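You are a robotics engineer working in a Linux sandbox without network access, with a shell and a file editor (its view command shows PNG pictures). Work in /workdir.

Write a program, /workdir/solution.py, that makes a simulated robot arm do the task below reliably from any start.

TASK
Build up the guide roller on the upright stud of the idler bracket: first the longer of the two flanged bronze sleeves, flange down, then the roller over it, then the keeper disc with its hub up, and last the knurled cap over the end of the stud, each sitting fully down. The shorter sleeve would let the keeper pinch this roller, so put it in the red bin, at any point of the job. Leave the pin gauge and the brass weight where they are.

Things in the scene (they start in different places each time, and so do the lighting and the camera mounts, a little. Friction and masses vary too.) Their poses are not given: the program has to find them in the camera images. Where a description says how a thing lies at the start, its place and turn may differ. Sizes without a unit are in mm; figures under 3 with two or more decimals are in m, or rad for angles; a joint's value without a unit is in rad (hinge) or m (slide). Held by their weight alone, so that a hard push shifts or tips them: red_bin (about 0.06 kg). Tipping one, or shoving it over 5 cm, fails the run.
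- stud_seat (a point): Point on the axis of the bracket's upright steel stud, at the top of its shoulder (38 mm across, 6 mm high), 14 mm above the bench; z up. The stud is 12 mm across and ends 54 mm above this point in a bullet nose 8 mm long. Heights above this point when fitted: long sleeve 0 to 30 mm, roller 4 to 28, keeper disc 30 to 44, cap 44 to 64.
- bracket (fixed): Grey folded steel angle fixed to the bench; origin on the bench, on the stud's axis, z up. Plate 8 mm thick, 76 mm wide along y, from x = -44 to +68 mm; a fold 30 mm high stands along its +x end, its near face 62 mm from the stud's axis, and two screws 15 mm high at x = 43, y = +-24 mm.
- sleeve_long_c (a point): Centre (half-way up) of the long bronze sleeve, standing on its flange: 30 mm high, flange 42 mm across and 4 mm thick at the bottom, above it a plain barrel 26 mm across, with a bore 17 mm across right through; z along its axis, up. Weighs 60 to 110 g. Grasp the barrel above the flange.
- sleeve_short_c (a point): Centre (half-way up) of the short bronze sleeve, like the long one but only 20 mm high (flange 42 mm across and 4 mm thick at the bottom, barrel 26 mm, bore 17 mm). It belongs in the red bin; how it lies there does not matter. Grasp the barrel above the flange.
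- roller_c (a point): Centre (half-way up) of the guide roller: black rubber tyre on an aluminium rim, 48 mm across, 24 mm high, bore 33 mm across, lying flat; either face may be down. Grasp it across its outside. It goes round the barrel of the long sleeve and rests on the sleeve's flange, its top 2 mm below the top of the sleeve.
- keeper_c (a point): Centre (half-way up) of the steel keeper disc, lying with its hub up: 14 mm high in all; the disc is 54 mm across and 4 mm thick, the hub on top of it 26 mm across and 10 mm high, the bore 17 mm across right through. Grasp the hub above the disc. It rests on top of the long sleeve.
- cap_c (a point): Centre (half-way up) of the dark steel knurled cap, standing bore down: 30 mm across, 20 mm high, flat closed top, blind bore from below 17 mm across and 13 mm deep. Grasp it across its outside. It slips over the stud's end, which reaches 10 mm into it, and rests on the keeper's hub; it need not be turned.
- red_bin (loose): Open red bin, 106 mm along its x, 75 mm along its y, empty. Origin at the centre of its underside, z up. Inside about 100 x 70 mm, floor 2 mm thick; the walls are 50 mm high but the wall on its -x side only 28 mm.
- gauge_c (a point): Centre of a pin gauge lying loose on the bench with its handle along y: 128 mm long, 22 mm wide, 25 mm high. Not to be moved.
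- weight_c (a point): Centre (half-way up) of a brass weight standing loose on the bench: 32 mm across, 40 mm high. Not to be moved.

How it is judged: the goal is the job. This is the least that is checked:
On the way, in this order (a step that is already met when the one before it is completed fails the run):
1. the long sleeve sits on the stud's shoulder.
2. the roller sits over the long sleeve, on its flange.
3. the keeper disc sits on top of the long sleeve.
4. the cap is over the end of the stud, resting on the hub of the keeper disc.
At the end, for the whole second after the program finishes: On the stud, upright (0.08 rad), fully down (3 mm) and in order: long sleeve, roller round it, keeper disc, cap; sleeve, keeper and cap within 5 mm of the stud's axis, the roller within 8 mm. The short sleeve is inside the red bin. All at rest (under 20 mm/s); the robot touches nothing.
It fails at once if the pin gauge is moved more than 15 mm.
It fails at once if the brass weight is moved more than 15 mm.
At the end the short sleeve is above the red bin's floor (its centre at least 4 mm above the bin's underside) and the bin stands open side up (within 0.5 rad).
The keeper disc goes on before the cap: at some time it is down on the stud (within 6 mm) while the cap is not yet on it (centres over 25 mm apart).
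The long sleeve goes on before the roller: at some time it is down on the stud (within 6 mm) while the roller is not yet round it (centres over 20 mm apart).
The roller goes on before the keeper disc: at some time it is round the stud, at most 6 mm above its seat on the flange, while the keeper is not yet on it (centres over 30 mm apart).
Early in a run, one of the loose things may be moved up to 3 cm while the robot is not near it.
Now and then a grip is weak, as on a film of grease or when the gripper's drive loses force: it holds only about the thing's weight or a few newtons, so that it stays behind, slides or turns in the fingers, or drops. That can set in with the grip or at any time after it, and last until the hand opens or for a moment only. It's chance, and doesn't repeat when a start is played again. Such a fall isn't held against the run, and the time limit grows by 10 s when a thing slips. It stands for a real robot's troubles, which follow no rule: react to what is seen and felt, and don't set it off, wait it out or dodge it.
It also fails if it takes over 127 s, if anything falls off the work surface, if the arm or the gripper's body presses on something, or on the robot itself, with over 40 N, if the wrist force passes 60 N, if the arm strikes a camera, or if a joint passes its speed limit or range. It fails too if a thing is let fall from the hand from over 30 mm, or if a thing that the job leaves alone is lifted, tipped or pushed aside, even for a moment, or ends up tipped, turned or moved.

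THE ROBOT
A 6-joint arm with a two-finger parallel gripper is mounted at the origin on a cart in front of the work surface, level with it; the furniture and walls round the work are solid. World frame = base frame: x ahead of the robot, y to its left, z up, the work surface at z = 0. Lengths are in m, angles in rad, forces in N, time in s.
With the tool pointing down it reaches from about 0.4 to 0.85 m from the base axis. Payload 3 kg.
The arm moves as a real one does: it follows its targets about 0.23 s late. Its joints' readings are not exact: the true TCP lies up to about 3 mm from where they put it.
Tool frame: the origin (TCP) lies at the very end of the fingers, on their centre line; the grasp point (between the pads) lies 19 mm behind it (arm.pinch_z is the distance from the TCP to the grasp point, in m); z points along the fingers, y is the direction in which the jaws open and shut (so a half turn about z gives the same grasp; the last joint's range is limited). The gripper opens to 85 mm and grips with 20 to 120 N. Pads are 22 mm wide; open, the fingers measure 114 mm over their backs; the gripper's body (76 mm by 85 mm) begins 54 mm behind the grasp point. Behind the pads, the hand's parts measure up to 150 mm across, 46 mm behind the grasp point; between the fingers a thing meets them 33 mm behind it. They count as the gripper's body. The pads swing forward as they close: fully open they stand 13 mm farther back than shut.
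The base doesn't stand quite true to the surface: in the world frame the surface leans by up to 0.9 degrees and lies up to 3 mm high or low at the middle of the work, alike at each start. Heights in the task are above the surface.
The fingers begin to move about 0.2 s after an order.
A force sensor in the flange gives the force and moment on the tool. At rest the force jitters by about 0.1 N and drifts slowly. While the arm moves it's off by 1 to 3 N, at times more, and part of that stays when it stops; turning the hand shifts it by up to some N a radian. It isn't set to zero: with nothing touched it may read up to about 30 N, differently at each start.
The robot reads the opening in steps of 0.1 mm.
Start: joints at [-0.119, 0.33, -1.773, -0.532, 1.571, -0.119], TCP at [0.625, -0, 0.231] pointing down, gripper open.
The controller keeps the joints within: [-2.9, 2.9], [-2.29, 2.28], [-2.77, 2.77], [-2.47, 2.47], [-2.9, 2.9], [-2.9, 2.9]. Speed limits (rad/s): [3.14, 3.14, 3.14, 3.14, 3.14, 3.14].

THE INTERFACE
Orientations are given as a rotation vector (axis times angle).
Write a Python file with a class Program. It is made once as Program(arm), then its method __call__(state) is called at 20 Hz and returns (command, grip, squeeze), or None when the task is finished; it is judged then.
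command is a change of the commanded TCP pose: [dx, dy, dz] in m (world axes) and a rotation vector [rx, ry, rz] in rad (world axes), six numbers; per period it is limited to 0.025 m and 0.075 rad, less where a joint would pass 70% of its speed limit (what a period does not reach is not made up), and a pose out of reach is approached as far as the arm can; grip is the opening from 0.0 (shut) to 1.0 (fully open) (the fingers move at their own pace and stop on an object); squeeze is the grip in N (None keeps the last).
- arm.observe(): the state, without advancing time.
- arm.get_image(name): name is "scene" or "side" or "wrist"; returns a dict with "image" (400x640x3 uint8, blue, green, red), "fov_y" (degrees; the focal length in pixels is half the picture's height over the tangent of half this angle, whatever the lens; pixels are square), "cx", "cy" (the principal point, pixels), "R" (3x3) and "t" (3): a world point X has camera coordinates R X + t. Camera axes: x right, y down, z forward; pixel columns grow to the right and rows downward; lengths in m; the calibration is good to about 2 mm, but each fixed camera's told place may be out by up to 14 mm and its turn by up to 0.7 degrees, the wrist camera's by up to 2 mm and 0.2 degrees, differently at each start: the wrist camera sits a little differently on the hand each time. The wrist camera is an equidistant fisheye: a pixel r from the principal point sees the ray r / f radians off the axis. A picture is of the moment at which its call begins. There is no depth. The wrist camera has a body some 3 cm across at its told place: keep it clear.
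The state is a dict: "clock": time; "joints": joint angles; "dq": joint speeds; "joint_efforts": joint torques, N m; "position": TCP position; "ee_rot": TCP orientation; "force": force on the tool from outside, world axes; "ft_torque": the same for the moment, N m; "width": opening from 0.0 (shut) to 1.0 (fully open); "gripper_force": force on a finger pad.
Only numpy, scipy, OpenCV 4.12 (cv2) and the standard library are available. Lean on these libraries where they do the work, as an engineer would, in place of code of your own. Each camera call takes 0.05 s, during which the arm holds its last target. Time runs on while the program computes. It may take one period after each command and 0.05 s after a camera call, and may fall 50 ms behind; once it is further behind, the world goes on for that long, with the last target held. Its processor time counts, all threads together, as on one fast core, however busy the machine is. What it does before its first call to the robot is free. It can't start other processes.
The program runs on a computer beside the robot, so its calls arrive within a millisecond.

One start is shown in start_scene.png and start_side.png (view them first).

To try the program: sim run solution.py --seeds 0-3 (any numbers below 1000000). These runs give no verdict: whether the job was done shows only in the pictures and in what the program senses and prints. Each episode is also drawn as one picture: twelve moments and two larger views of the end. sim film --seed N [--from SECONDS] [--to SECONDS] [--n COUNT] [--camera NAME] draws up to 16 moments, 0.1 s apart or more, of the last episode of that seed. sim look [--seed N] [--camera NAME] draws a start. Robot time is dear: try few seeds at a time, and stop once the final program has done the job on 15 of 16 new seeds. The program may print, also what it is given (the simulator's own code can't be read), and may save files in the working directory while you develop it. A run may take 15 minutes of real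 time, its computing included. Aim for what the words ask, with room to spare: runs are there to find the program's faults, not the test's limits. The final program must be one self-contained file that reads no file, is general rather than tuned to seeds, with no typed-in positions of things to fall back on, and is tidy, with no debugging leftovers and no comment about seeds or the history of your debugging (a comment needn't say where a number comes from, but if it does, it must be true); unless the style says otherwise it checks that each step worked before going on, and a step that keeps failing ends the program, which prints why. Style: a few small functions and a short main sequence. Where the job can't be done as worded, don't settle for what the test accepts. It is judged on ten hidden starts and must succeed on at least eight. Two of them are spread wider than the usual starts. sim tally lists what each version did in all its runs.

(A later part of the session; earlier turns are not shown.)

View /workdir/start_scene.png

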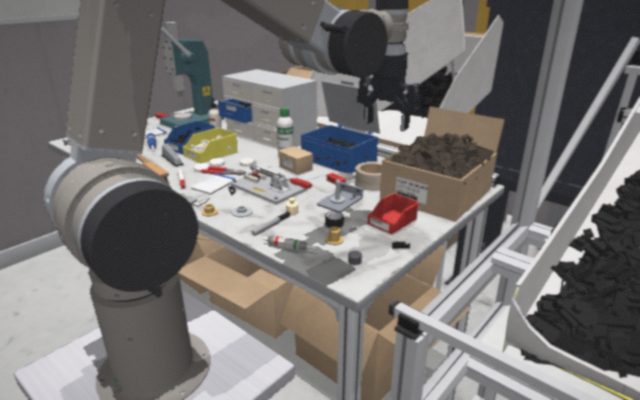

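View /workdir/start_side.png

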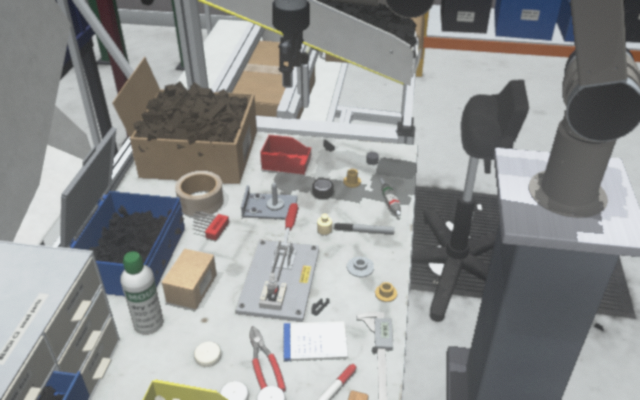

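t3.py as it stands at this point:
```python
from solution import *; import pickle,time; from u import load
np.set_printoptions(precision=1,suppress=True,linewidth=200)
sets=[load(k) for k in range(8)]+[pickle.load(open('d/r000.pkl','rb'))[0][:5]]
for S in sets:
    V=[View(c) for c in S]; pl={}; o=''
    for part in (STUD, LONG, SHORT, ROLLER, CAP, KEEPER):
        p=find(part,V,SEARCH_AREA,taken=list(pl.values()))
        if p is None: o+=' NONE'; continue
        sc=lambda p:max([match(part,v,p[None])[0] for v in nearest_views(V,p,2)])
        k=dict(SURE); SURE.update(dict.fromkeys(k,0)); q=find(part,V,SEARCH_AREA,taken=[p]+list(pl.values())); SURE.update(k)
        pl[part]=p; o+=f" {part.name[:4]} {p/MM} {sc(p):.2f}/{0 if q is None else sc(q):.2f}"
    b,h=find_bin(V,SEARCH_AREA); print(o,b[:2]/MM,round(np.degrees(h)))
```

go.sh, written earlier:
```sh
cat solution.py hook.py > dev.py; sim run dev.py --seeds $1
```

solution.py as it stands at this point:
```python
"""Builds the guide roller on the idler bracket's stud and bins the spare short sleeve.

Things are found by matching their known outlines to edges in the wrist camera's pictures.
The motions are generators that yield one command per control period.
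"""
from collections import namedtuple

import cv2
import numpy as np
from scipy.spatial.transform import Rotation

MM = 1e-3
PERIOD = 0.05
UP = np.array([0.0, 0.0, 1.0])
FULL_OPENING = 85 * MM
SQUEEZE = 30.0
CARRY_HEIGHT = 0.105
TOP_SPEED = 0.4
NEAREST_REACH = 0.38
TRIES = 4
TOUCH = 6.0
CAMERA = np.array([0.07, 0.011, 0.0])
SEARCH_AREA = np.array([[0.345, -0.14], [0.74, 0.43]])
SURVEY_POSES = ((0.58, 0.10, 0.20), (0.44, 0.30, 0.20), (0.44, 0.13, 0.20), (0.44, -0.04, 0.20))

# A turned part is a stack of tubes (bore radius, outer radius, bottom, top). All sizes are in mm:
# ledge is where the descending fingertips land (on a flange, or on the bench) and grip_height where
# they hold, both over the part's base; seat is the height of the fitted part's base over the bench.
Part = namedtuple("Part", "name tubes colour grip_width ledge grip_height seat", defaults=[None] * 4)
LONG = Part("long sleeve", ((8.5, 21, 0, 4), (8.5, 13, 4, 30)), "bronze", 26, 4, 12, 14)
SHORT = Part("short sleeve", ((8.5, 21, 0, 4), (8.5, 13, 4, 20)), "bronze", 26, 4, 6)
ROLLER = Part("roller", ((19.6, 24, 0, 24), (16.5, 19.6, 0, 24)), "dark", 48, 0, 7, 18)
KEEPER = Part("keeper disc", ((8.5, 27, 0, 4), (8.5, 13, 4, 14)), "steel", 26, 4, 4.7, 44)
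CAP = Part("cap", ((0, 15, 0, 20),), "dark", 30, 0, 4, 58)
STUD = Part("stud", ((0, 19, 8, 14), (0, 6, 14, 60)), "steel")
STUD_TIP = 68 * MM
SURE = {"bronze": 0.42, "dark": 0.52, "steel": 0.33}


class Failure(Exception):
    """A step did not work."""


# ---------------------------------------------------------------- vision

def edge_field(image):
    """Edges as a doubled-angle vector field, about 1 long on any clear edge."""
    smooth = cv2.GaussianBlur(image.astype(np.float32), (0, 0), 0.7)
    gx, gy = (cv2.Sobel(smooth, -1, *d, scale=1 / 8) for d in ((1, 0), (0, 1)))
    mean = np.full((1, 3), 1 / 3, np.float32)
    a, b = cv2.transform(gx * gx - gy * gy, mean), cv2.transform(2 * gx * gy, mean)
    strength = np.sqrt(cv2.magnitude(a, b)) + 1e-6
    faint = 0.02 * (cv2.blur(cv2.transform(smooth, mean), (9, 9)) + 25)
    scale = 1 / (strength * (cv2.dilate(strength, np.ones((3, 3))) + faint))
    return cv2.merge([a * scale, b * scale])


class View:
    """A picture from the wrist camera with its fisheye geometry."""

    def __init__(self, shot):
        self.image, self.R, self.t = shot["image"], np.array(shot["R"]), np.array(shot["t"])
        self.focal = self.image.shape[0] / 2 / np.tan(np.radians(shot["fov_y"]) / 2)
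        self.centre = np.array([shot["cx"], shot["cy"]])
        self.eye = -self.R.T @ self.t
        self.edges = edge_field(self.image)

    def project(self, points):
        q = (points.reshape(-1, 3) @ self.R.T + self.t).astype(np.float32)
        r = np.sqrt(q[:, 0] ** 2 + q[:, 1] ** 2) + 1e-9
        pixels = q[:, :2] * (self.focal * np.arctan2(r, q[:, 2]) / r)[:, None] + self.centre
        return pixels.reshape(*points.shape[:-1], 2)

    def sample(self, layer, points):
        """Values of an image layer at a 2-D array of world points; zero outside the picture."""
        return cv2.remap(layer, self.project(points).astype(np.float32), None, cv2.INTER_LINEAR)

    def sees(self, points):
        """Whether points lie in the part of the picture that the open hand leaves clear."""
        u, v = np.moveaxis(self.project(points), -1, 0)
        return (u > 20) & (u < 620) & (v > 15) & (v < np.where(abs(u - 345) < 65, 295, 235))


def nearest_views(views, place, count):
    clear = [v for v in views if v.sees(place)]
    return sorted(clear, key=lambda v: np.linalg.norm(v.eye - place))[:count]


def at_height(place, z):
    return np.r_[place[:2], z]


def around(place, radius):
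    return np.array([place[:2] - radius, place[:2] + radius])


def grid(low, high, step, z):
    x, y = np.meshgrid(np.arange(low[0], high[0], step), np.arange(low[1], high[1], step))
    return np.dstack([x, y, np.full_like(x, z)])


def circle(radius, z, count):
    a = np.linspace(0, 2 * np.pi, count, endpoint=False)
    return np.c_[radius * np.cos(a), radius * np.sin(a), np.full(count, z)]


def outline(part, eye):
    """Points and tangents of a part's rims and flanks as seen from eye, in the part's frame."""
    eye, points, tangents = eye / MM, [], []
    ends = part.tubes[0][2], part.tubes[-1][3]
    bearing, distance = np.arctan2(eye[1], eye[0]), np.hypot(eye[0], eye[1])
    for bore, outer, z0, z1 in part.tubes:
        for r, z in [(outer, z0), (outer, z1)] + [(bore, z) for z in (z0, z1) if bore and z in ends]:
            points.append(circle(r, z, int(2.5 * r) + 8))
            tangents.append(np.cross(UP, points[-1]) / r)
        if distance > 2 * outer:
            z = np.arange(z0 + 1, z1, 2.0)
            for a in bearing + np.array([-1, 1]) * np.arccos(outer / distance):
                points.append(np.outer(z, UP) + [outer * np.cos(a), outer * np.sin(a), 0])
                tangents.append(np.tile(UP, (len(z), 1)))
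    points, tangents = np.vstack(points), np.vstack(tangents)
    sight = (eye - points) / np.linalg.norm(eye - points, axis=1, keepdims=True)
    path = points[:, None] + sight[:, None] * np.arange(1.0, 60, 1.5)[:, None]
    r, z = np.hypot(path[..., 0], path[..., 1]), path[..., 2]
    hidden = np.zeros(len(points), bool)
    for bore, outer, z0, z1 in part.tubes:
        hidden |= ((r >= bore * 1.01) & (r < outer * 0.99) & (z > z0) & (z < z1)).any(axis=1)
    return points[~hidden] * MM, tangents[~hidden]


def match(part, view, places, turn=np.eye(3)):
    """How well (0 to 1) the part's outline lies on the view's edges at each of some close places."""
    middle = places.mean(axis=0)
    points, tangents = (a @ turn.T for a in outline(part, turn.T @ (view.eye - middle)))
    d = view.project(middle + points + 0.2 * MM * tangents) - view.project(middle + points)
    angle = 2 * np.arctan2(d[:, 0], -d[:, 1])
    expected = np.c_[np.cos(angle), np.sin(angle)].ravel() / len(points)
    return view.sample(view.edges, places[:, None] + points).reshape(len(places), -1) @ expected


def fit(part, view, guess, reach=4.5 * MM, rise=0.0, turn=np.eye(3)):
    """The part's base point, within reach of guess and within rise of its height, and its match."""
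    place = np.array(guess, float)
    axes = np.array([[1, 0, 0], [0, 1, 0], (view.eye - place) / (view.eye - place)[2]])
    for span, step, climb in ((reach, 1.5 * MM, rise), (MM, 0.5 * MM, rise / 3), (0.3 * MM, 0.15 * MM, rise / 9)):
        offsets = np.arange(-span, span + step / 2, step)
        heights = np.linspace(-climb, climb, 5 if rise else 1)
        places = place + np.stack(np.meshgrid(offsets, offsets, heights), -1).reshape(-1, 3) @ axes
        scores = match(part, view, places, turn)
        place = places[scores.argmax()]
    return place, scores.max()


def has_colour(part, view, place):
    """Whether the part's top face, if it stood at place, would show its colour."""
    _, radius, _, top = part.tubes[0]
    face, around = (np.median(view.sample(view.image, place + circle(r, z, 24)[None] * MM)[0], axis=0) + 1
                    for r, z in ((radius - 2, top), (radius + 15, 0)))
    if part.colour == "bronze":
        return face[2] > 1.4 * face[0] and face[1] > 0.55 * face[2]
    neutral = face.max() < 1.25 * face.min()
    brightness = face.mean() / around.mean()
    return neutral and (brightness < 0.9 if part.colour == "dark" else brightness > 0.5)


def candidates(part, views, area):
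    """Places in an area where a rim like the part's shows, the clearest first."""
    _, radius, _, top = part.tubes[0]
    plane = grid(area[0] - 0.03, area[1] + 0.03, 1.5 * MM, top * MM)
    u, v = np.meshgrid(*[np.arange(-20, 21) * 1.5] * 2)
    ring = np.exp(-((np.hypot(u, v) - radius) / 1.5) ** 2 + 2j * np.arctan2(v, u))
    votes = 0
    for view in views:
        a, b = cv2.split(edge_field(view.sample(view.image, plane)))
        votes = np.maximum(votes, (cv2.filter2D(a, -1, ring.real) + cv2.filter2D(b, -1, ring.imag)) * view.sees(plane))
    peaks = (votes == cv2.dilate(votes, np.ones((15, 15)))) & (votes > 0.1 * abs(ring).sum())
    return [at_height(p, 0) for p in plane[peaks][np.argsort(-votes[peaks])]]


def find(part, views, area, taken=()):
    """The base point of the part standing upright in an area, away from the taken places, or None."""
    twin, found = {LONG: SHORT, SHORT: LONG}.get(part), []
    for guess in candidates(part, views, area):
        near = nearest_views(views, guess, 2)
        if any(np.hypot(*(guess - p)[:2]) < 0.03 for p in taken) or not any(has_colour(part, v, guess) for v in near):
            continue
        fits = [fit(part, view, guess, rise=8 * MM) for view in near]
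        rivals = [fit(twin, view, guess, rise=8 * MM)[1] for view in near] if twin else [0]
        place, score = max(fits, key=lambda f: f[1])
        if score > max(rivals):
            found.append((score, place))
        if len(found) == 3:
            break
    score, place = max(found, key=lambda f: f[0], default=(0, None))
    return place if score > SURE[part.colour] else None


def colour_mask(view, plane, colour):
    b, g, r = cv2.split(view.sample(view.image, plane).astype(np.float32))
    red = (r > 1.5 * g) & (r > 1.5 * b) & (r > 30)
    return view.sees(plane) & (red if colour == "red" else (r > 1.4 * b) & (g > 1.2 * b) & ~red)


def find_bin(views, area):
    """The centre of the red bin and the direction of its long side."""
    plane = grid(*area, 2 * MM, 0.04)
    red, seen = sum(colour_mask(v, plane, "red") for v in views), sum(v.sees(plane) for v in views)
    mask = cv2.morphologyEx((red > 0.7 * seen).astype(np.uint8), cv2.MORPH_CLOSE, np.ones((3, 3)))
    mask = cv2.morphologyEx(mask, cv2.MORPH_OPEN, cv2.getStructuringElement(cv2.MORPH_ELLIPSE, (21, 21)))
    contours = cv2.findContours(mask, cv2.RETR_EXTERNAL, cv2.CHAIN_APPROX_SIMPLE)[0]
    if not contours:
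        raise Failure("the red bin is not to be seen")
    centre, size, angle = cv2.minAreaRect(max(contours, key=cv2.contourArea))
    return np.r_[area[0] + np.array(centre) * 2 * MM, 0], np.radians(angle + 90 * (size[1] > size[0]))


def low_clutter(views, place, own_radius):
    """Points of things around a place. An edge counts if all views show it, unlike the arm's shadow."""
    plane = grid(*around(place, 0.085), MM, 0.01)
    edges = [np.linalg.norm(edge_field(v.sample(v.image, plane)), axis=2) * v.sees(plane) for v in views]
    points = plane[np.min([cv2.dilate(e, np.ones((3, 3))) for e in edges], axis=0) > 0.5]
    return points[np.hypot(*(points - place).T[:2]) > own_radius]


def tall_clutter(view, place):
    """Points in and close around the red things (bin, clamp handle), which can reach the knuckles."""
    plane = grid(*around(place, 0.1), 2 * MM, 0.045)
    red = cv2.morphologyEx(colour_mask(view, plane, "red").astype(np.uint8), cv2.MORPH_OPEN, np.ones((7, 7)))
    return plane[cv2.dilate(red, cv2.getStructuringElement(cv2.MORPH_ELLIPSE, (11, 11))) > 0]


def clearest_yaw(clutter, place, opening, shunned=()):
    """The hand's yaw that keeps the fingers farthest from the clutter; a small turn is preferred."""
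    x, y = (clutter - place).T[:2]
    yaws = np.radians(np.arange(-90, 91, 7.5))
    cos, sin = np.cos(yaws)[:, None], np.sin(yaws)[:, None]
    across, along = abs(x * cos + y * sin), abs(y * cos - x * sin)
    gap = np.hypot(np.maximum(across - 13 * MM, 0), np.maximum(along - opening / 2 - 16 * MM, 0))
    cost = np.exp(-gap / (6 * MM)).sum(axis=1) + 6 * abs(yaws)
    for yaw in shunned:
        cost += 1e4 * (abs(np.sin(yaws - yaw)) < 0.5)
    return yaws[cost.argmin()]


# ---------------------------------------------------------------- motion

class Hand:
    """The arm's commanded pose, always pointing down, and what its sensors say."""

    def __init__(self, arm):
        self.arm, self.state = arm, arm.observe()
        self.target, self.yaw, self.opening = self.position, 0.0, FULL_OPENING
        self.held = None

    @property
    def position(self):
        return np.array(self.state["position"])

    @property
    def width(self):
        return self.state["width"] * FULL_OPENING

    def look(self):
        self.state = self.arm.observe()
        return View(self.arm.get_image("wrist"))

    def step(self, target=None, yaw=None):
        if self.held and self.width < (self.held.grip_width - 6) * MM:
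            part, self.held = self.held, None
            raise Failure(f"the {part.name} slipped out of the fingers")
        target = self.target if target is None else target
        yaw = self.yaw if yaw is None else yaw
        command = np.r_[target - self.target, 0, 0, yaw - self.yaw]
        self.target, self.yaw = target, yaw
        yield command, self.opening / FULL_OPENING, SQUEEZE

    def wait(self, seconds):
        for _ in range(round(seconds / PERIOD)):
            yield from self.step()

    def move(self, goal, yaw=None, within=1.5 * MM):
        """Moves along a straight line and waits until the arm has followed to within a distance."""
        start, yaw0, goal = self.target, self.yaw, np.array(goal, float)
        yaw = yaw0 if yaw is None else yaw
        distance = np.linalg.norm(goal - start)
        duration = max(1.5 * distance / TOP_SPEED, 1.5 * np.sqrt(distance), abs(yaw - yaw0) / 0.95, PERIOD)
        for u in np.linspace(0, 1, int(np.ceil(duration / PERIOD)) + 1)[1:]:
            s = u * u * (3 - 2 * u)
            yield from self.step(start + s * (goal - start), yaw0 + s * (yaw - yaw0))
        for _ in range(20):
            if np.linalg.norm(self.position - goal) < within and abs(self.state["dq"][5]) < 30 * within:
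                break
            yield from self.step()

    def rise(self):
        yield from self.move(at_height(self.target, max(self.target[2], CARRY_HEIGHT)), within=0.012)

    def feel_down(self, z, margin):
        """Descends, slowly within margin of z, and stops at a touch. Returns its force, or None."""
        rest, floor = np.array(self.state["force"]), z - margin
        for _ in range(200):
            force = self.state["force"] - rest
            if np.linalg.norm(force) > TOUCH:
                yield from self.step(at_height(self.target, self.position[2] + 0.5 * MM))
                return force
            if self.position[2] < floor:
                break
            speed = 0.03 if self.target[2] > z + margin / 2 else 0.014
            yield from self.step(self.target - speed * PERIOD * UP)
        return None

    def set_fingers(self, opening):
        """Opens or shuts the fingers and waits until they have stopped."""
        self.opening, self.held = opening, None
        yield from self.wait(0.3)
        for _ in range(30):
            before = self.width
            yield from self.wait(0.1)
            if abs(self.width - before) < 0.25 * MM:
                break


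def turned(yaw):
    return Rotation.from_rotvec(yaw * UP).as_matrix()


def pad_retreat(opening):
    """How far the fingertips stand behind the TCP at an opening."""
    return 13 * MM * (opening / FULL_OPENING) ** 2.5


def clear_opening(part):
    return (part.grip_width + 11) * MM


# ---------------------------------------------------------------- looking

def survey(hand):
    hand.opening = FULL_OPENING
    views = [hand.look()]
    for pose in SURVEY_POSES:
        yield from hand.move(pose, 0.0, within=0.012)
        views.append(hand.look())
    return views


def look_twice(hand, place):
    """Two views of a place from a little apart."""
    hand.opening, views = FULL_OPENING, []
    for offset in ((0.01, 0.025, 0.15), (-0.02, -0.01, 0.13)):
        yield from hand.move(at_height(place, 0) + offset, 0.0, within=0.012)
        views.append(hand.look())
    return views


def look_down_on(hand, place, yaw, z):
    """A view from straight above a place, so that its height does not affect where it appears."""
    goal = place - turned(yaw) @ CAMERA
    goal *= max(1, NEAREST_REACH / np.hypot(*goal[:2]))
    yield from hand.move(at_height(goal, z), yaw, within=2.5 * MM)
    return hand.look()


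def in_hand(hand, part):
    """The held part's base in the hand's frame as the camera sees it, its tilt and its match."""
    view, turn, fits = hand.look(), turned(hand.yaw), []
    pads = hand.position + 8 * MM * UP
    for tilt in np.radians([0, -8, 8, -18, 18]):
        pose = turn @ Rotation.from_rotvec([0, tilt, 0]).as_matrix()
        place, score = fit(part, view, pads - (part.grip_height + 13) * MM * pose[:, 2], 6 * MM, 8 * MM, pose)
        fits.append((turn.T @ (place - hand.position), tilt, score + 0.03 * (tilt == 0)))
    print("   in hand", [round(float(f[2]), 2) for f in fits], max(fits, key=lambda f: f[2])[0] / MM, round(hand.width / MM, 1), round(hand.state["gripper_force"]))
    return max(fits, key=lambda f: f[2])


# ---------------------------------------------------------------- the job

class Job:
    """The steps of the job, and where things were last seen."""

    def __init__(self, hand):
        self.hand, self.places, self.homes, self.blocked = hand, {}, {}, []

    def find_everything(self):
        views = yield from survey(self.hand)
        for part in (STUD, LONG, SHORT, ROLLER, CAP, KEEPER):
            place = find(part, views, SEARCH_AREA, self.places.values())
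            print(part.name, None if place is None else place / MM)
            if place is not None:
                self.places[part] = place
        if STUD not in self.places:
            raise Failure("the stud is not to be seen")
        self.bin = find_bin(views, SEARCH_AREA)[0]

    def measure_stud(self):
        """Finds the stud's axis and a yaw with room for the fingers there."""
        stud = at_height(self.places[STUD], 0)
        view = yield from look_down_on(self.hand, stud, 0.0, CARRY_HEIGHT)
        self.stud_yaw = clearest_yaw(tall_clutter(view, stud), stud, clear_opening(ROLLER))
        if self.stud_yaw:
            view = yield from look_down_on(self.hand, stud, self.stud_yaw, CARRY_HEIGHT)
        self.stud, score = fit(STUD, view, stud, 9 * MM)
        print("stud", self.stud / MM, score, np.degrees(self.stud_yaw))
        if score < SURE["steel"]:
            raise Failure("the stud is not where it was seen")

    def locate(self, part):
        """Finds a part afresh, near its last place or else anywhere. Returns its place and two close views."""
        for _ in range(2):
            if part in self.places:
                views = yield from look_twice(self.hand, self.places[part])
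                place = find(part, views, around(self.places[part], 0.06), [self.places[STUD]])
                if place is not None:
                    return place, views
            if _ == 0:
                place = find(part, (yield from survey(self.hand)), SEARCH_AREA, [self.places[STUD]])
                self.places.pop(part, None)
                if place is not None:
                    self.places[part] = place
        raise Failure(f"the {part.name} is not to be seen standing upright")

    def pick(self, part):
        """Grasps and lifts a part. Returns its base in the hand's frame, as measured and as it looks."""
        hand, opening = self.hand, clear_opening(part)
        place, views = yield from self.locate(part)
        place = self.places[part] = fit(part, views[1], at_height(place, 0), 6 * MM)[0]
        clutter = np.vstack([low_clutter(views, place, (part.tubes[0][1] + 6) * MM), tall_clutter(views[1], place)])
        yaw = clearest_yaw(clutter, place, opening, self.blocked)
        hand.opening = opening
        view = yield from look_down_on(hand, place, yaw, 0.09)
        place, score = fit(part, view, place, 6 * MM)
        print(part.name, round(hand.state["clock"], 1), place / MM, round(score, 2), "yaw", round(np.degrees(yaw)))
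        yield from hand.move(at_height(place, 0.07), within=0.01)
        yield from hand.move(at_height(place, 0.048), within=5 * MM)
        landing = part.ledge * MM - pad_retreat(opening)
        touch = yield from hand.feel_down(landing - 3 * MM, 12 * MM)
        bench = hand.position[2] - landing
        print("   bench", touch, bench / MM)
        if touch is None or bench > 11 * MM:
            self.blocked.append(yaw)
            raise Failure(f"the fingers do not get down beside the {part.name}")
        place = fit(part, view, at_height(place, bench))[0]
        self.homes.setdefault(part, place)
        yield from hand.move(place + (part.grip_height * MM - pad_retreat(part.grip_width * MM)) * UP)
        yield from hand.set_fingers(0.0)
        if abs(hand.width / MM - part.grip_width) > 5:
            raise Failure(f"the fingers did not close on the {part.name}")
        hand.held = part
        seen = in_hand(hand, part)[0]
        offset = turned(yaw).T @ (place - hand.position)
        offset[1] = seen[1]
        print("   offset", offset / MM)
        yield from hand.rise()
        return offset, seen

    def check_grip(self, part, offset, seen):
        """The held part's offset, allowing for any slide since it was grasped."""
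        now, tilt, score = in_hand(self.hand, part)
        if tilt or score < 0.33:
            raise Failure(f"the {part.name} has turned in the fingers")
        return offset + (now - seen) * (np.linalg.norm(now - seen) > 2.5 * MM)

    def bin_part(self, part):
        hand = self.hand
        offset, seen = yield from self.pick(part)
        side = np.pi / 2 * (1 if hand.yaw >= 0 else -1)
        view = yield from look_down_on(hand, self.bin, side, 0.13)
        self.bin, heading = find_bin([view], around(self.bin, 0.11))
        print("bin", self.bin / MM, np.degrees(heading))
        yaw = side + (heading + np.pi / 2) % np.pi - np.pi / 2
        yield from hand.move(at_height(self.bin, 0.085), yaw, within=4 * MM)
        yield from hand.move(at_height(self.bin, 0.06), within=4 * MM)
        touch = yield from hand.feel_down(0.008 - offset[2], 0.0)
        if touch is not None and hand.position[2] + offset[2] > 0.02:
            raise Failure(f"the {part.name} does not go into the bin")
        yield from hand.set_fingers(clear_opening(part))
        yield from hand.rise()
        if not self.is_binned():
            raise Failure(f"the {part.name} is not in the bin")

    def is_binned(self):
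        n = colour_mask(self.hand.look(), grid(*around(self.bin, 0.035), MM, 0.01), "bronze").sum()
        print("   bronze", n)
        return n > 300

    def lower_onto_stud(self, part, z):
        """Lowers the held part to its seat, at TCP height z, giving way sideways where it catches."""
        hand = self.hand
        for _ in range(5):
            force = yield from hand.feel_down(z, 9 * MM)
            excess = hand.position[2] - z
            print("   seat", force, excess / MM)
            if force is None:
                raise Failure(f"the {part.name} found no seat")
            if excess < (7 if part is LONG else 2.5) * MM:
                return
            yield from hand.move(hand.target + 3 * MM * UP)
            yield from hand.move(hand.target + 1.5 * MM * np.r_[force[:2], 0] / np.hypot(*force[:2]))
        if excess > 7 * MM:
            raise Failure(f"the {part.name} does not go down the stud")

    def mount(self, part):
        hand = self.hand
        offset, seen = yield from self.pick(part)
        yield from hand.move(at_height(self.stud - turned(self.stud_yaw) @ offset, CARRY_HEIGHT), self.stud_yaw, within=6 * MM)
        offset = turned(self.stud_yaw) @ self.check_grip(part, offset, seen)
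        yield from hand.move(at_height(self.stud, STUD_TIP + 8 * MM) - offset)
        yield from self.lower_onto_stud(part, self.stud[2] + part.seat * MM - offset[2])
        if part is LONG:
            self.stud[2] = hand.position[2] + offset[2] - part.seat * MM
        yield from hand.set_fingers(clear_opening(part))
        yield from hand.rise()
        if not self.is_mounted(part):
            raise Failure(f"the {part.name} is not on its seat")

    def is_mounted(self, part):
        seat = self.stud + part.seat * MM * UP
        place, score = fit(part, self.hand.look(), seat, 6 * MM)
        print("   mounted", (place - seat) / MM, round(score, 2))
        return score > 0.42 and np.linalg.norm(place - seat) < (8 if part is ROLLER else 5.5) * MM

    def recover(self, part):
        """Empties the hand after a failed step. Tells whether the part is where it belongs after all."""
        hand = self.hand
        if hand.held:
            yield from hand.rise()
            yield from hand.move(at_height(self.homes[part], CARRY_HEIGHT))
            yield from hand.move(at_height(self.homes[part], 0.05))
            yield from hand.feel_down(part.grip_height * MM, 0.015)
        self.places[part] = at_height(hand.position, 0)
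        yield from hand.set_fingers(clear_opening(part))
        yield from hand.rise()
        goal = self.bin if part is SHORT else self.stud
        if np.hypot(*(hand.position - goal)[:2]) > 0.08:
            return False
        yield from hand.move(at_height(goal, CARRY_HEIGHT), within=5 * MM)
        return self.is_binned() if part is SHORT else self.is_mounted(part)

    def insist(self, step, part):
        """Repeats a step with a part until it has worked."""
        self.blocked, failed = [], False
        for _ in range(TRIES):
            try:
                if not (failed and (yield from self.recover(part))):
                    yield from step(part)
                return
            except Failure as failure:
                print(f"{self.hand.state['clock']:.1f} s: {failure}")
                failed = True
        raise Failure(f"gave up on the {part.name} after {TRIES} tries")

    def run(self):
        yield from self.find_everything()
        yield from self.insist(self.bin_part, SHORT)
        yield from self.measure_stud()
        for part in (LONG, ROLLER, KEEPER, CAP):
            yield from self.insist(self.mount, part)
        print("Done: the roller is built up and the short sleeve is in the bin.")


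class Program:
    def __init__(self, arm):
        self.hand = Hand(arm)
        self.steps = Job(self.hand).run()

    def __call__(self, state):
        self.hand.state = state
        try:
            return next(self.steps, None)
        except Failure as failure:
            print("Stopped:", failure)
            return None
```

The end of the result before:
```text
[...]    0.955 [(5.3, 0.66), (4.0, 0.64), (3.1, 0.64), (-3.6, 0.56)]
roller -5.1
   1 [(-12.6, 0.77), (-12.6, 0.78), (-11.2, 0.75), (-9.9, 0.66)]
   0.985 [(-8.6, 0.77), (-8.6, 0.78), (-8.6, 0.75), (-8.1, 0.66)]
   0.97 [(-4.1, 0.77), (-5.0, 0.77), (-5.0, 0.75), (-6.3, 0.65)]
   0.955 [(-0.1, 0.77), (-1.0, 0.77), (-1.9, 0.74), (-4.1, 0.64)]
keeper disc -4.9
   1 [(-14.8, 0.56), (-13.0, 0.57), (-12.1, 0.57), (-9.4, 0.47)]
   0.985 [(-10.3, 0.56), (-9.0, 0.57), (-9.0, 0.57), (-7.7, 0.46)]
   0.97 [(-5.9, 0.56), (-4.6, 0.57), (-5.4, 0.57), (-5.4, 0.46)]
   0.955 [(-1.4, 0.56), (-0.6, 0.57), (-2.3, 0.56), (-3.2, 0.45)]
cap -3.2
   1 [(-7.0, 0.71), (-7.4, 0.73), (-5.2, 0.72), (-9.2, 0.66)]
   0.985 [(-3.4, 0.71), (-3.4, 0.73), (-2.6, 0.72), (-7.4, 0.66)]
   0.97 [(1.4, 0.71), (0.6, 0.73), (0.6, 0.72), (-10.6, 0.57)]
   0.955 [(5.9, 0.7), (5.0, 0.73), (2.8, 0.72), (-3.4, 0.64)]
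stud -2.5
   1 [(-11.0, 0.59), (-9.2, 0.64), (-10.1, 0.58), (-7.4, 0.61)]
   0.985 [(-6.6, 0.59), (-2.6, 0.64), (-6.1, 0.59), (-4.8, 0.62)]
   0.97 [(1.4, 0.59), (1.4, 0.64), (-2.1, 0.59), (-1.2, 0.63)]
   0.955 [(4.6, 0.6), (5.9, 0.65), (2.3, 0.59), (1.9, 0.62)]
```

```bash
cd /workdir; python3 - <<'E'
s=open('solution.py').read()
s=s.replace("    return points[~hidden] * MM, tangents[~hidden]","    return points[~hidden] * [RIM_SCALE, RIM_SCALE, 1] * MM, tangents[~hidden]")
s=s.replace("STUD_TIP = 68 * MM\n","STUD_TIP = 68 * MM\nRIM_SCALE = 0.98\n")
s=s.replace('''    _, radius, _, top = part.tubes[0]
    plane =''','''    top = part.tubes[0][3]
    radii = {r * RIM_SCALE for tube in part.tubes if tube[3] == top for r in tube[:2] if r > 10}
    plane =''')
s=s.replace("ring = np.exp(-((np.hypot(u, v) - radius) / 1.5) ** 2 + 2j * np.arctan2(v, u))","ring = sum(np.exp(-((np.hypot(u, v) - r) / 1.5) ** 2 + 2j * np.arctan2(v, u)) for r in radii)")
open('solution.py','w').write(s)
E
python3 t3.py; sh go.sh 15; sh go.sh 10;  sh go.sh 5
```

```text
 stud [631.9 -36.7  -5.3] 0.68/0.39 long [473.  335.7  -9.8] 0.69/0.21 shor [498.8 -64.7  -3.6] 0.64/0.16 roll [438.5  20.6  -6.2] 0.75/0.21 cap [422.5 105.2  -0.4] 0.74/0.33 keep [397.5 264.5  -4.9] 0.38/0.24 [588.8  80.1] 166
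 stud [616.  157.2 -10.2] 0.64/0.45 long [450.8  31.5  -3.1] 0.71/0.22 shor [410.7 297.5  -8. ] 0.70/0.15 roll [500.7 -22.5  -4.9] 0.72/0.24 cap [488.4 -94.5  -0.4] 0.75/0.40 keep [381.7 360.5  -1.3] 0.50/0.24 [614.6  35.7] 6
 stud [627.7 144.8  -6.2] 0.63/0.31 long [475.2 133.3  -3.6] 0.67/0.22 shor [459.9  41.   -1.8] 0.66/0.17 roll [439.1 357.5 -10.2] 0.73/0.20 cap [477.  -33.1  -0.4] 0.70/0.36 keep [405.9 265.4 -11.6] 0.54/0.25 [627.  34.] 180
 stud [633.2 -72.9  -7.1] 0.66/0.31 long [390.4 360.5  -5.8] 0.70/0.22 shor [495.1 -52.4   0.4] 0.63/0.18 roll [438.2 303.8  -6.2] 0.73/0.24 cap [564.1   6.7   1.3] 0.75/0.33 keep [430.2  96.7   3.1] 0.45/0.25 [557.  88.] 171
 stud [627.1  80.3  -5.8] 0.63/0.40 long [459.4  43.5   2.2] 0.68/0.21 shor [433.8 365.9  -4.4] 0.67/0.17 roll [495.   80.4  -4.9] 0.73/0.21 cap [431.1 -35.2  -0.9] 0.77/0.43 keep [400.9 282.3  -4.4] 0.49/0.25 [630.5 185. ] 9
 stud [638.8 -43.5  -7.6] 0.66/0.33 long [433.9 -68.7  -0.4] 0.71/0.25 shor [382.3 357.2  -4.9] 0.69/0.19 roll [460.9 264.1  -7.1] 0.71/0.25 cap [438.    4.1  -1.8] 0.71/0.39 keep [412.8  72.2 -11.1] 0.46/0.26 [656.5 107. ] 7
 stud [643.7 140.5 -10.7] 0.62/0.38 long [558.   -2.8  -2.2] 0.63/0.26 shor [452.6 333.9  -5.3] 0.67/0.15 roll [500.6  55.2  -3.6] 0.77/0.20 NONE keep [423.   65.1   1.3] 0.45/0.27 [659.4  21.7] 9
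 stud [636.7  96.9  -0.9] 0.61/0.36 long [388.9 331.7  -5.8] 0.71/0.21 shor [421.1 -73.2  -3.1] 0.69/0.17 roll [446.3 264.2  -8.9] 0.71/0.20 cap [445.6 131.9  -0.9] 0.75/0.37 keep [449.9  42.7   2.2] 0.41/0.24 [652. -57.] 180
 stud [625.3 146.8  -3.1] 0.64/0.43 long [480.7 111.9  -2.2] 0.66/0.13 shor [459.4  41.1  -1.8] 0.65/0.20 roll [439.8 356.5  -8.9] 0.75/0.20 cap [476.7 -33.1   3.6] 0.78/0.35 keep [407.4 259.7 -10.2] 0.54/0.21 [627.  34.] 180
seed 15: ran (84.3 s, 1.4 s of it while the program computed)
  peaks (forces smoothed over 0.04 s; joint_speed as a share of its limit): {'wrist_N': 49.11, 'joint_speed': 0.58}
  printed:
    d/r001.pkl
    stud [624.77  77.9   -4.44]
    long sleeve [459.35  44.27   1.33]
    short sleeve [435.66 361.55  -0.89]
    roller [495.53  78.4   -2.67]
    cap [430.9  -35.44  -0.44]
    keeper disc [399.68 280.47 -11.56]
    short sleeve 8.7 [436.51 364.9    0.  ] 0.67 yaw 7
       bench [-2.52 -2.33  8.03] -4.684017889797276
       in hand [0.56, 0.43, 0.4, 0.45, 0.36] [ 0.74  0.54 -6.11] 23.9 30
       offset [-0.77  0.54 -6.19]
    bin [630.3  187.05   0.  ] 8.746162414550781
       bronze 1142
    stud [627.07  76.4    0.  ] 0.7219469407964196 -67.5
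    long sleeve 27.8 [458.8   44.97   0.  ] 0.65 yaw 38
       bench [-2.27  0.46 10.12] -3.3133564849467696
       in hand [0.6, 0.49, 0.4, 0.41, 0.37] [  0.95   0.52 -13.44] 24.0 30
       offset [ -0.6    0.52 -12.15]
       in hand [0.6, 0.5, 0.41, 0.42, 0.32] [  1.14   0.53 -13.  ] 24.0 30
       seat [-2.52  0.05 12.46] -0.9218601489625923
       mounted [ 0.15 -1.35  0.  ] 0.57
    roller 43.2 [495.73  79.8    0.  ] 0.71 yaw 53
       bench [-12.74  -2.87  21.45] -3.002743975839733
       in hand [0.63, 0.48, 0.43, 0.36, 0.41] [-0.47  0.62 -5.78] 46.8 30
       offset [-0.51  0.62 -4.88]
       in hand [0.62, 0.49, 0.41, 0.37, 0.42] [-0.54  0.61 -5.78] 46.7 31
       seat [-2.99  0.19 10.32] -0.054646755647820566
       mounted [-1.15 -0.35  0.  ] 0.71
    keeper disc 58.5 [403.73 280.35   0.  ] 0.49 yaw 15
       bench [-1.39 -1.35  6.92] -4.763820971068429
       in hand [0.45, 0.33, 0.38, 0.29, 0.33] [ 0.28  0.6  -4.37] 23.6 30
       offset [-1.2   0.6  -4.86]
       in hand [0.48, 0.32, 0.39, 0.29, 0.38] [-0.24  0.52 -4.81] 23.6 30
       seat [-2.57  0.08 11.46] 0.1361049244356649
       mounted [ 1.35 -0.65  0.  ] 0.54
    cap 72.3 [430.23 -34.46   0.  ] 0.75 yaw 38
       bench [-5.72  0.17 12.89] -3.3956627255718126
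       in hand [0.71, 0.52, 0.55, 0.45, 0.44] [-0.44  0.59 -5.  ] 28.7 30
       offset [-0.57  0.59 -3.87]
       in hand [0.64, 0.51, 0.52, 0.44, 0.39] [-0.6   0.49 -5.44] 28.7 30
       seat [-2.22 -0.21  8.13] 0.009860952009700663
       mounted [ 1.15 -0.5   0.  ] 0.68
    Done: the roller is built up and the short sleeve is in the bin.
seed 15 drawn, picture: /workdir/pics/film_11_15.png
1 run
seed 10: stopped at 72.41 s: the force at the wrist passed 60 N (72.41 s, 0.78 s of it while the program computed)
  peaks (forces smoothed over 0.04 s; joint_speed as a share of its limit): {'wrist_N': 60.95, 'joint_speed': 0.58}
  printed:
    d/r002.pkl
    stud [616.69 159.62 -11.11]
    long sleeve [450.16  31.13  -4.89]
    short sleeve [412.56 295.07  -6.22]
    roller [501.56 -24.01  -5.33]
    cap [488.24 -93.75  -1.78]
    keeper disc [382.98 361.92  -0.44]
    short sleeve 8.1 [414.56 295.49   0.  ] 0.68 yaw -30
       bench [-2.46 -1.64 14.69] -5.006366822177768
       in hand [0.57, 0.47, 0.41, 0.45, 0.37] [ 0.61 -0.08 -7.89] 24.2 29
       offset [-0.3  -0.08 -6.19]
    bin [610.2   44.84   0.  ] 5.19442892074585
       bronze 1121
    stud [614.54 159.27   0.  ] 0.59681011574843 -59.99999999999999
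    long sleeve 26.1 [450.82  32.11   0.  ] 0.67 yaw -15
       bench [-3.74  0.35 16.22] -3.5833120288049423
       in hand [0.59, 0.46, 0.43, 0.4, 0.31] [  1.69   0.15 -13.89] 24.9 29
       offset [ -0.57   0.15 -12.15]
       in hand [0.61, 0.47, 0.42, 0.38, 0.32] [  1.57   0.26 -13.89] 24.8 30
       seat [-1.21 -0.93 11.35] -1.7682804592541352
       mounted [ 1.   -2.15  0.  ] 0.58
    roller 40.3 [501.31 -22.69   0.  ] 0.62 yaw 38
       bench [-9.9   0.17 16.15] -2.4347294859750024
       in hand [0.62, 0.5, 0.42, 0.38, 0.4] [-0.9   0.03 -8.  ] 46.4 30
       offset [-0.54  0.03 -4.86]
       in hand [0.62, 0.49, 0.43, 0.36, 0.41] [-0.88 -0.04 -8.44] 46.3 31
       seat [-1.11 -1.23 11.39] 0.20802010759717743
       mounted [-0.15 -0.5   0.  ] 0.7
    keeper disc 55.1 [382.99 366.69   0.  ] 0.46 yaw 0
       bench [-3.17 -2.42 11.87] -5.30938815823
       in hand [0.47, 0.35, 0.35, 0.31, 0.29] [ 1.14  0.1  -6.14] 23.9 29
       offset [-0.62  0.1  -4.93]
       in hand [0.45, 0.32, 0.35, 0.29, 0.33] [ 0.54  0.04 -7.48] 23.8 29
       seat [-3.32 -0.3   7.48] 0.4962036109642104
       mounted [ 1.85 -1.35  0.  ] 0.48
    cap 68.9 [487.33 -94.57   0.  ] 0.79 yaw 53
       bench [-13.61   2.21  23.6 ] -2.2977433471753357
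seed 10 drawn, picture: /workdir/pics/film_12_10.png
1 run
seed 5: ran (87.52 s, 1.42 s of it while the program computed)
  peaks (forces smoothed over 0.04 s; joint_speed as a share of its limit): {'wrist_N': 59.59, 'joint_speed': 0.45}
  printed:
    d/r003.pkl
    stud [627.86 -38.34 -10.22]
    long sleeve [474.88 329.4   -2.67]
    short sleeve [499.71 -62.09   1.78]
    roller [438.88  20.52  -6.22]
    cap [421.7  104.27  -1.78]
    keeper disc [402.74 257.29  11.56]
    short sleeve 7.4 [499.68 -64.27   0.  ] 0.63 yaw 0
       bench [-3.23  0.96 13.04] -2.4025211364532626
       in hand [0.58, 0.48, 0.44, 0.45, 0.4] [ 1.16 -1.84 -8.78] 24.0 30
       offset [-0.58 -1.84 -6.16]
    bin [585.47  84.88   0.  ] 165.96376037597656
       bronze 1127
    stud [628.71 -37.69   0.  ] 0.64415068198277 -45.0
    long sleeve 25.7 [475.72 331.76   0.  ] 0.62 yaw 0
       bench [-2.59 -2.75 10.57] -4.383226815009425
       in hand [0.65, 0.54, 0.43, 0.45, 0.38] [  0.87  -1.64 -13.89] 24.9 29
       offset [ -0.6   -1.64 -12.24]
    30.6 s: the long sleeve slipped out of the fingers
    long sleeve 33.6 [475.78 330.     0.  ] 0.64 yaw 7
       bench [-3.16 -1.41 10.42] -4.372154232724898
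       in hand [0.65, 0.55, 0.43, 0.47, 0.39] [  0.88  -1.7  -14.78] 24.3 30
       offset [ -0.59  -1.7  -12.21]
       in hand [0.63, 0.54, 0.43, 0.44, 0.34] [  0.78  -1.78 -15.22] 24.3 30
       seat [-2.19 -0.22  7.02] -0.671005489954607
       mounted [ 0.85 -1.5   0.  ] 0.62
    roller 47.8 [440.68  20.51   0.  ] 0.64 yaw 0
       bench [-15.59   0.83  25.09] -3.7257456186238205
       in hand [0.66, 0.5, 0.45, 0.33, 0.4] [-1.69 -1.87 -8.  ] 46.5 30
       offset [-0.69 -1.87 -4.81]
       in hand [0.67, 0.5, 0.46, 0.37, 0.42] [-1.53 -1.82 -8.  ] 46.4 31
       seat [-2.78  0.79 13.73] 0.018132775912858834
       mounted [-0.15  0.    0.  ] 0.69
    keeper disc 62.0 [399.16 263.58   0.  ] 0.44 yaw -7
       bench [-2.81 -3.02 15.93] -4.957864793199328
       in hand [0.51, 0.37, 0.38, 0.33, 0.38] [ 0.08 -1.15 -4.81] 23.7 30
       offset [-0.52 -1.15 -4.87]
       in hand [0.51, 0.32, 0.41, 0.34, 0.39] [-1.21 -1.85 -7.48] 23.7 29
       seat [-1.9  -0.39 10.58] -2.335656237595622
       mounted [ 2.   -0.85  0.  ] 0.51
    cap 76.3 [421.27 103.64   0.  ] 0.76 yaw -22
       bench [-2.18  0.21  5.97] -4.213814388171103
       in hand [0.72, 0.54, 0.59, 0.46, 0.47] [-1.45 -1.84 -7.67] 28.8 29
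       offset [-0.6  -1.84 -3.86]
       in hand [0.71, 0.56, 0.59, 0.46, 0.51] [-1.58 -1.94 -9.89] 28.9 13
       seat [-2.   -0.44 12.1 ] -1.9514235066877619
       mounted [ 1.65 -0.15  0.  ] 0.72
    Done: the roller is built up and the short sleeve is in the bin.
seed 5 drawn, picture: /workdir/pics/film_13_5.png
1 run
```

```bash
cd /workdir; cat > peaks.py <<'E'
import pickle,numpy as np,sys
for k in sys.argv[1:]:
    S,L=pickle.load(open('d/r%03d.pkl'%int(k),'rb'))
    F=np.array([l[0]['force'] for l in L]); t=np.array([l[0]['clock'] for l in L]); from scipy.ndimage import median_filter,label
    d=np.linalg.norm(F-median_filter(F,(61,1)),axis=1); lab,n=label(d>6)
    print(k,[(round(float(t[lab==i][0]),1),round(d[lab==i].max())) for i in range(1,n+1)])
E
python3 peaks.py 1 3; cat > t5.py <<'E'
from solution import *; import pickle
np.set_printoptions(precision=2,suppress=True,linewidth=200)
S,L=pickle.load(open('d/r001.pkl','rb')); V=[View(c) for c in S]
for i,c in enumerate(S): print(i,round(c['st']['clock'],1),c['st']['position']/MM,end=';')
print()
ims=[]
def ov(part,j,p):
    v=V[j]; P,_=outline(part,v.eye-p); c=v.project(p[None]+.012*UP)[0].astype(int); im=cv2.resize(v.image[c[1]-65:c[1]+65,c[0]-65:c[0]+65],None,fx=3.6,fy=3.6,interpolation=cv2.INTER_CUBIC)
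    for q in v.project(P+p): cv2.circle(im,tuple(np.round((q-c+65+.5)*3.6-.5).astype(int)),1,(255,0,0),-1)
    ims.append(im)
for part,j,g in ((LONG,15,(458.8,45,-3.3)),(ROLLER,21,(495.7,79.8,-3)),(KEEPER,27,(403,280,-4.8))):
    g=np.array(g)*MM
    for jj in (j-1,j,j+1):
        p,s=fit(part,V[jj],g); print(part.name,jj,p/MM,s,fit(part,V[jj],g,rise=8*MM)[0]/MM)
        if jj>=j: ov(part,jj,p)
    p,s=fit(part,V[j+3],np.array([627,76.4,-4+part.seat])*MM); ov(part,j+3,p)
    p,s=fit(STUD,V[{15:11,21:12,27:12}[j]],np.array([627,76.4,-4])*MM); ov(STUD,{15:11,21:12,27:12}[j],p); print(p/MM)
cv2.imwrite('m.png',np.vstack([np.hstack(ims[i:i+4]) for i in (0,4,8)]))
E
python3 t5.py
```

View /workdir/m.png

```text
1 [(12.1, 15), (13.2, 19), (31.1, 19), (32.1, 19), (38.5, 22), (46.8, 50), (47.8, 18), (54.4, 19), (61.9, 17), (62.8, 13), (68.0, 19), (75.8, 44), (76.9, 13), (81.8, 15)]
3 [(10.7, 21), (11.8, 18), (29.1, 17), (30.1, 6), (37.0, 18), (38.0, 14), (44.0, 16), (51.4, 62), (52.4, 24), (57.6, 23), (65.5, 25), (66.7, 14), (72.3, 19), (79.8, 61), (80.9, 13), (85.1, 19)]
0 0.0 [624.76  -0.07 230.73];1 0.8 [584.37  91.66 202.69];2 2.0 [445.17 293.7  200.72];3 3.0 [440.01 139.18 200.78];4 3.9 [442.04 -29.18 201.81];5 7.1 [445.83 375.56 151.14];6 7.7 [419.55 362.75 130.95];7 8.7 [369.81 343.82  91.48];8 13.3 [437.15 364.44   1.51];9 16.1 [640.96 118.53 132.17];10 20.4 [631.15 187.22  94.41];11 22.8 [555.49  68.64 105.8 ];12 24.6 [588.19 136.77 106.59];13 26.0 [475.94  76.   148.91];14 26.6 [445.36  42.25 133.16];15 27.8 [411.18  -7.22  91.88];16 32.2 [459.41  45.01   8.84];17 35.1 [626.02  74.54 109.61];18 39.7 [626.87  75.69  95.81];19 41.1 [513.28 103.07 152.33];20 41.8 [479.28  76.3  132.66];21 43.2 [463.72  16.72  92.24];22 47.9 [496.45  79.89   1.88];23 51.2 [626.28  79.67 108.67];24 55.5 [627.05  75.74  95.28];25 57.0 [417.73 299.89 151.32];26 57.6 [382.83 280.42 133.02];27 58.5 [339.18 251.97  91.86];28 63.0 [405.04 280.91   0.09];29 65.5 [625.59  78.39 108.87];30 69.1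 [624.27  75.12  95.78];31 70.6 [448.69  -9.34 152.95];32 71.2 [415.98 -40.84 135.38];33 72.3 [382.51 -86.53  91.2 ];34 77.0 [430.85 -34.48   0.48];35 80.0 [625.46  74.01 109.6 ];36 83.0 [624.5   75.71  97.01];
long sleeve 14 [458.6  44.   -3.3] 0.6170809184762722 [459.43  44.12   0.7 ]
long sleeve 15 [458.8   44.85  -3.3 ] 0.6397549461329488 [458.81  44.99  -0.63]
long sleeve 16 [460.15  46.35  -3.3 ] 0.5703913935036464 [460.01  46.2   -3.74]
[626.65  77.7   -4.  ]
roller 20 [496.2   78.65  -3.  ] 0.7399699832943578 [496.29  78.66  -2.56]
roller 21 [495.7   79.95  -3.  ] 0.7852416349401687 [495.69  79.8   -3.89]
roller 22 [495.85  80.3   -3.  ] 0.5890548073770531 [495.64  79.77  -3.89]
[627.    76.55  -4.  ]
keeper disc 26 [402.5 280.   -4.8] 0.4281636070451205 [402.02 279.88 -11.02]
keeper disc 27 [403.8  281.15  -4.8 ] 0.5430229621263365 [403.64 281.15  -7.02]
keeper disc 28 [404.85 281.5   -4.8 ] 0.4160060437853509 [405.25 281.83  -3.91]
[627.    76.55  -4.  ]
```

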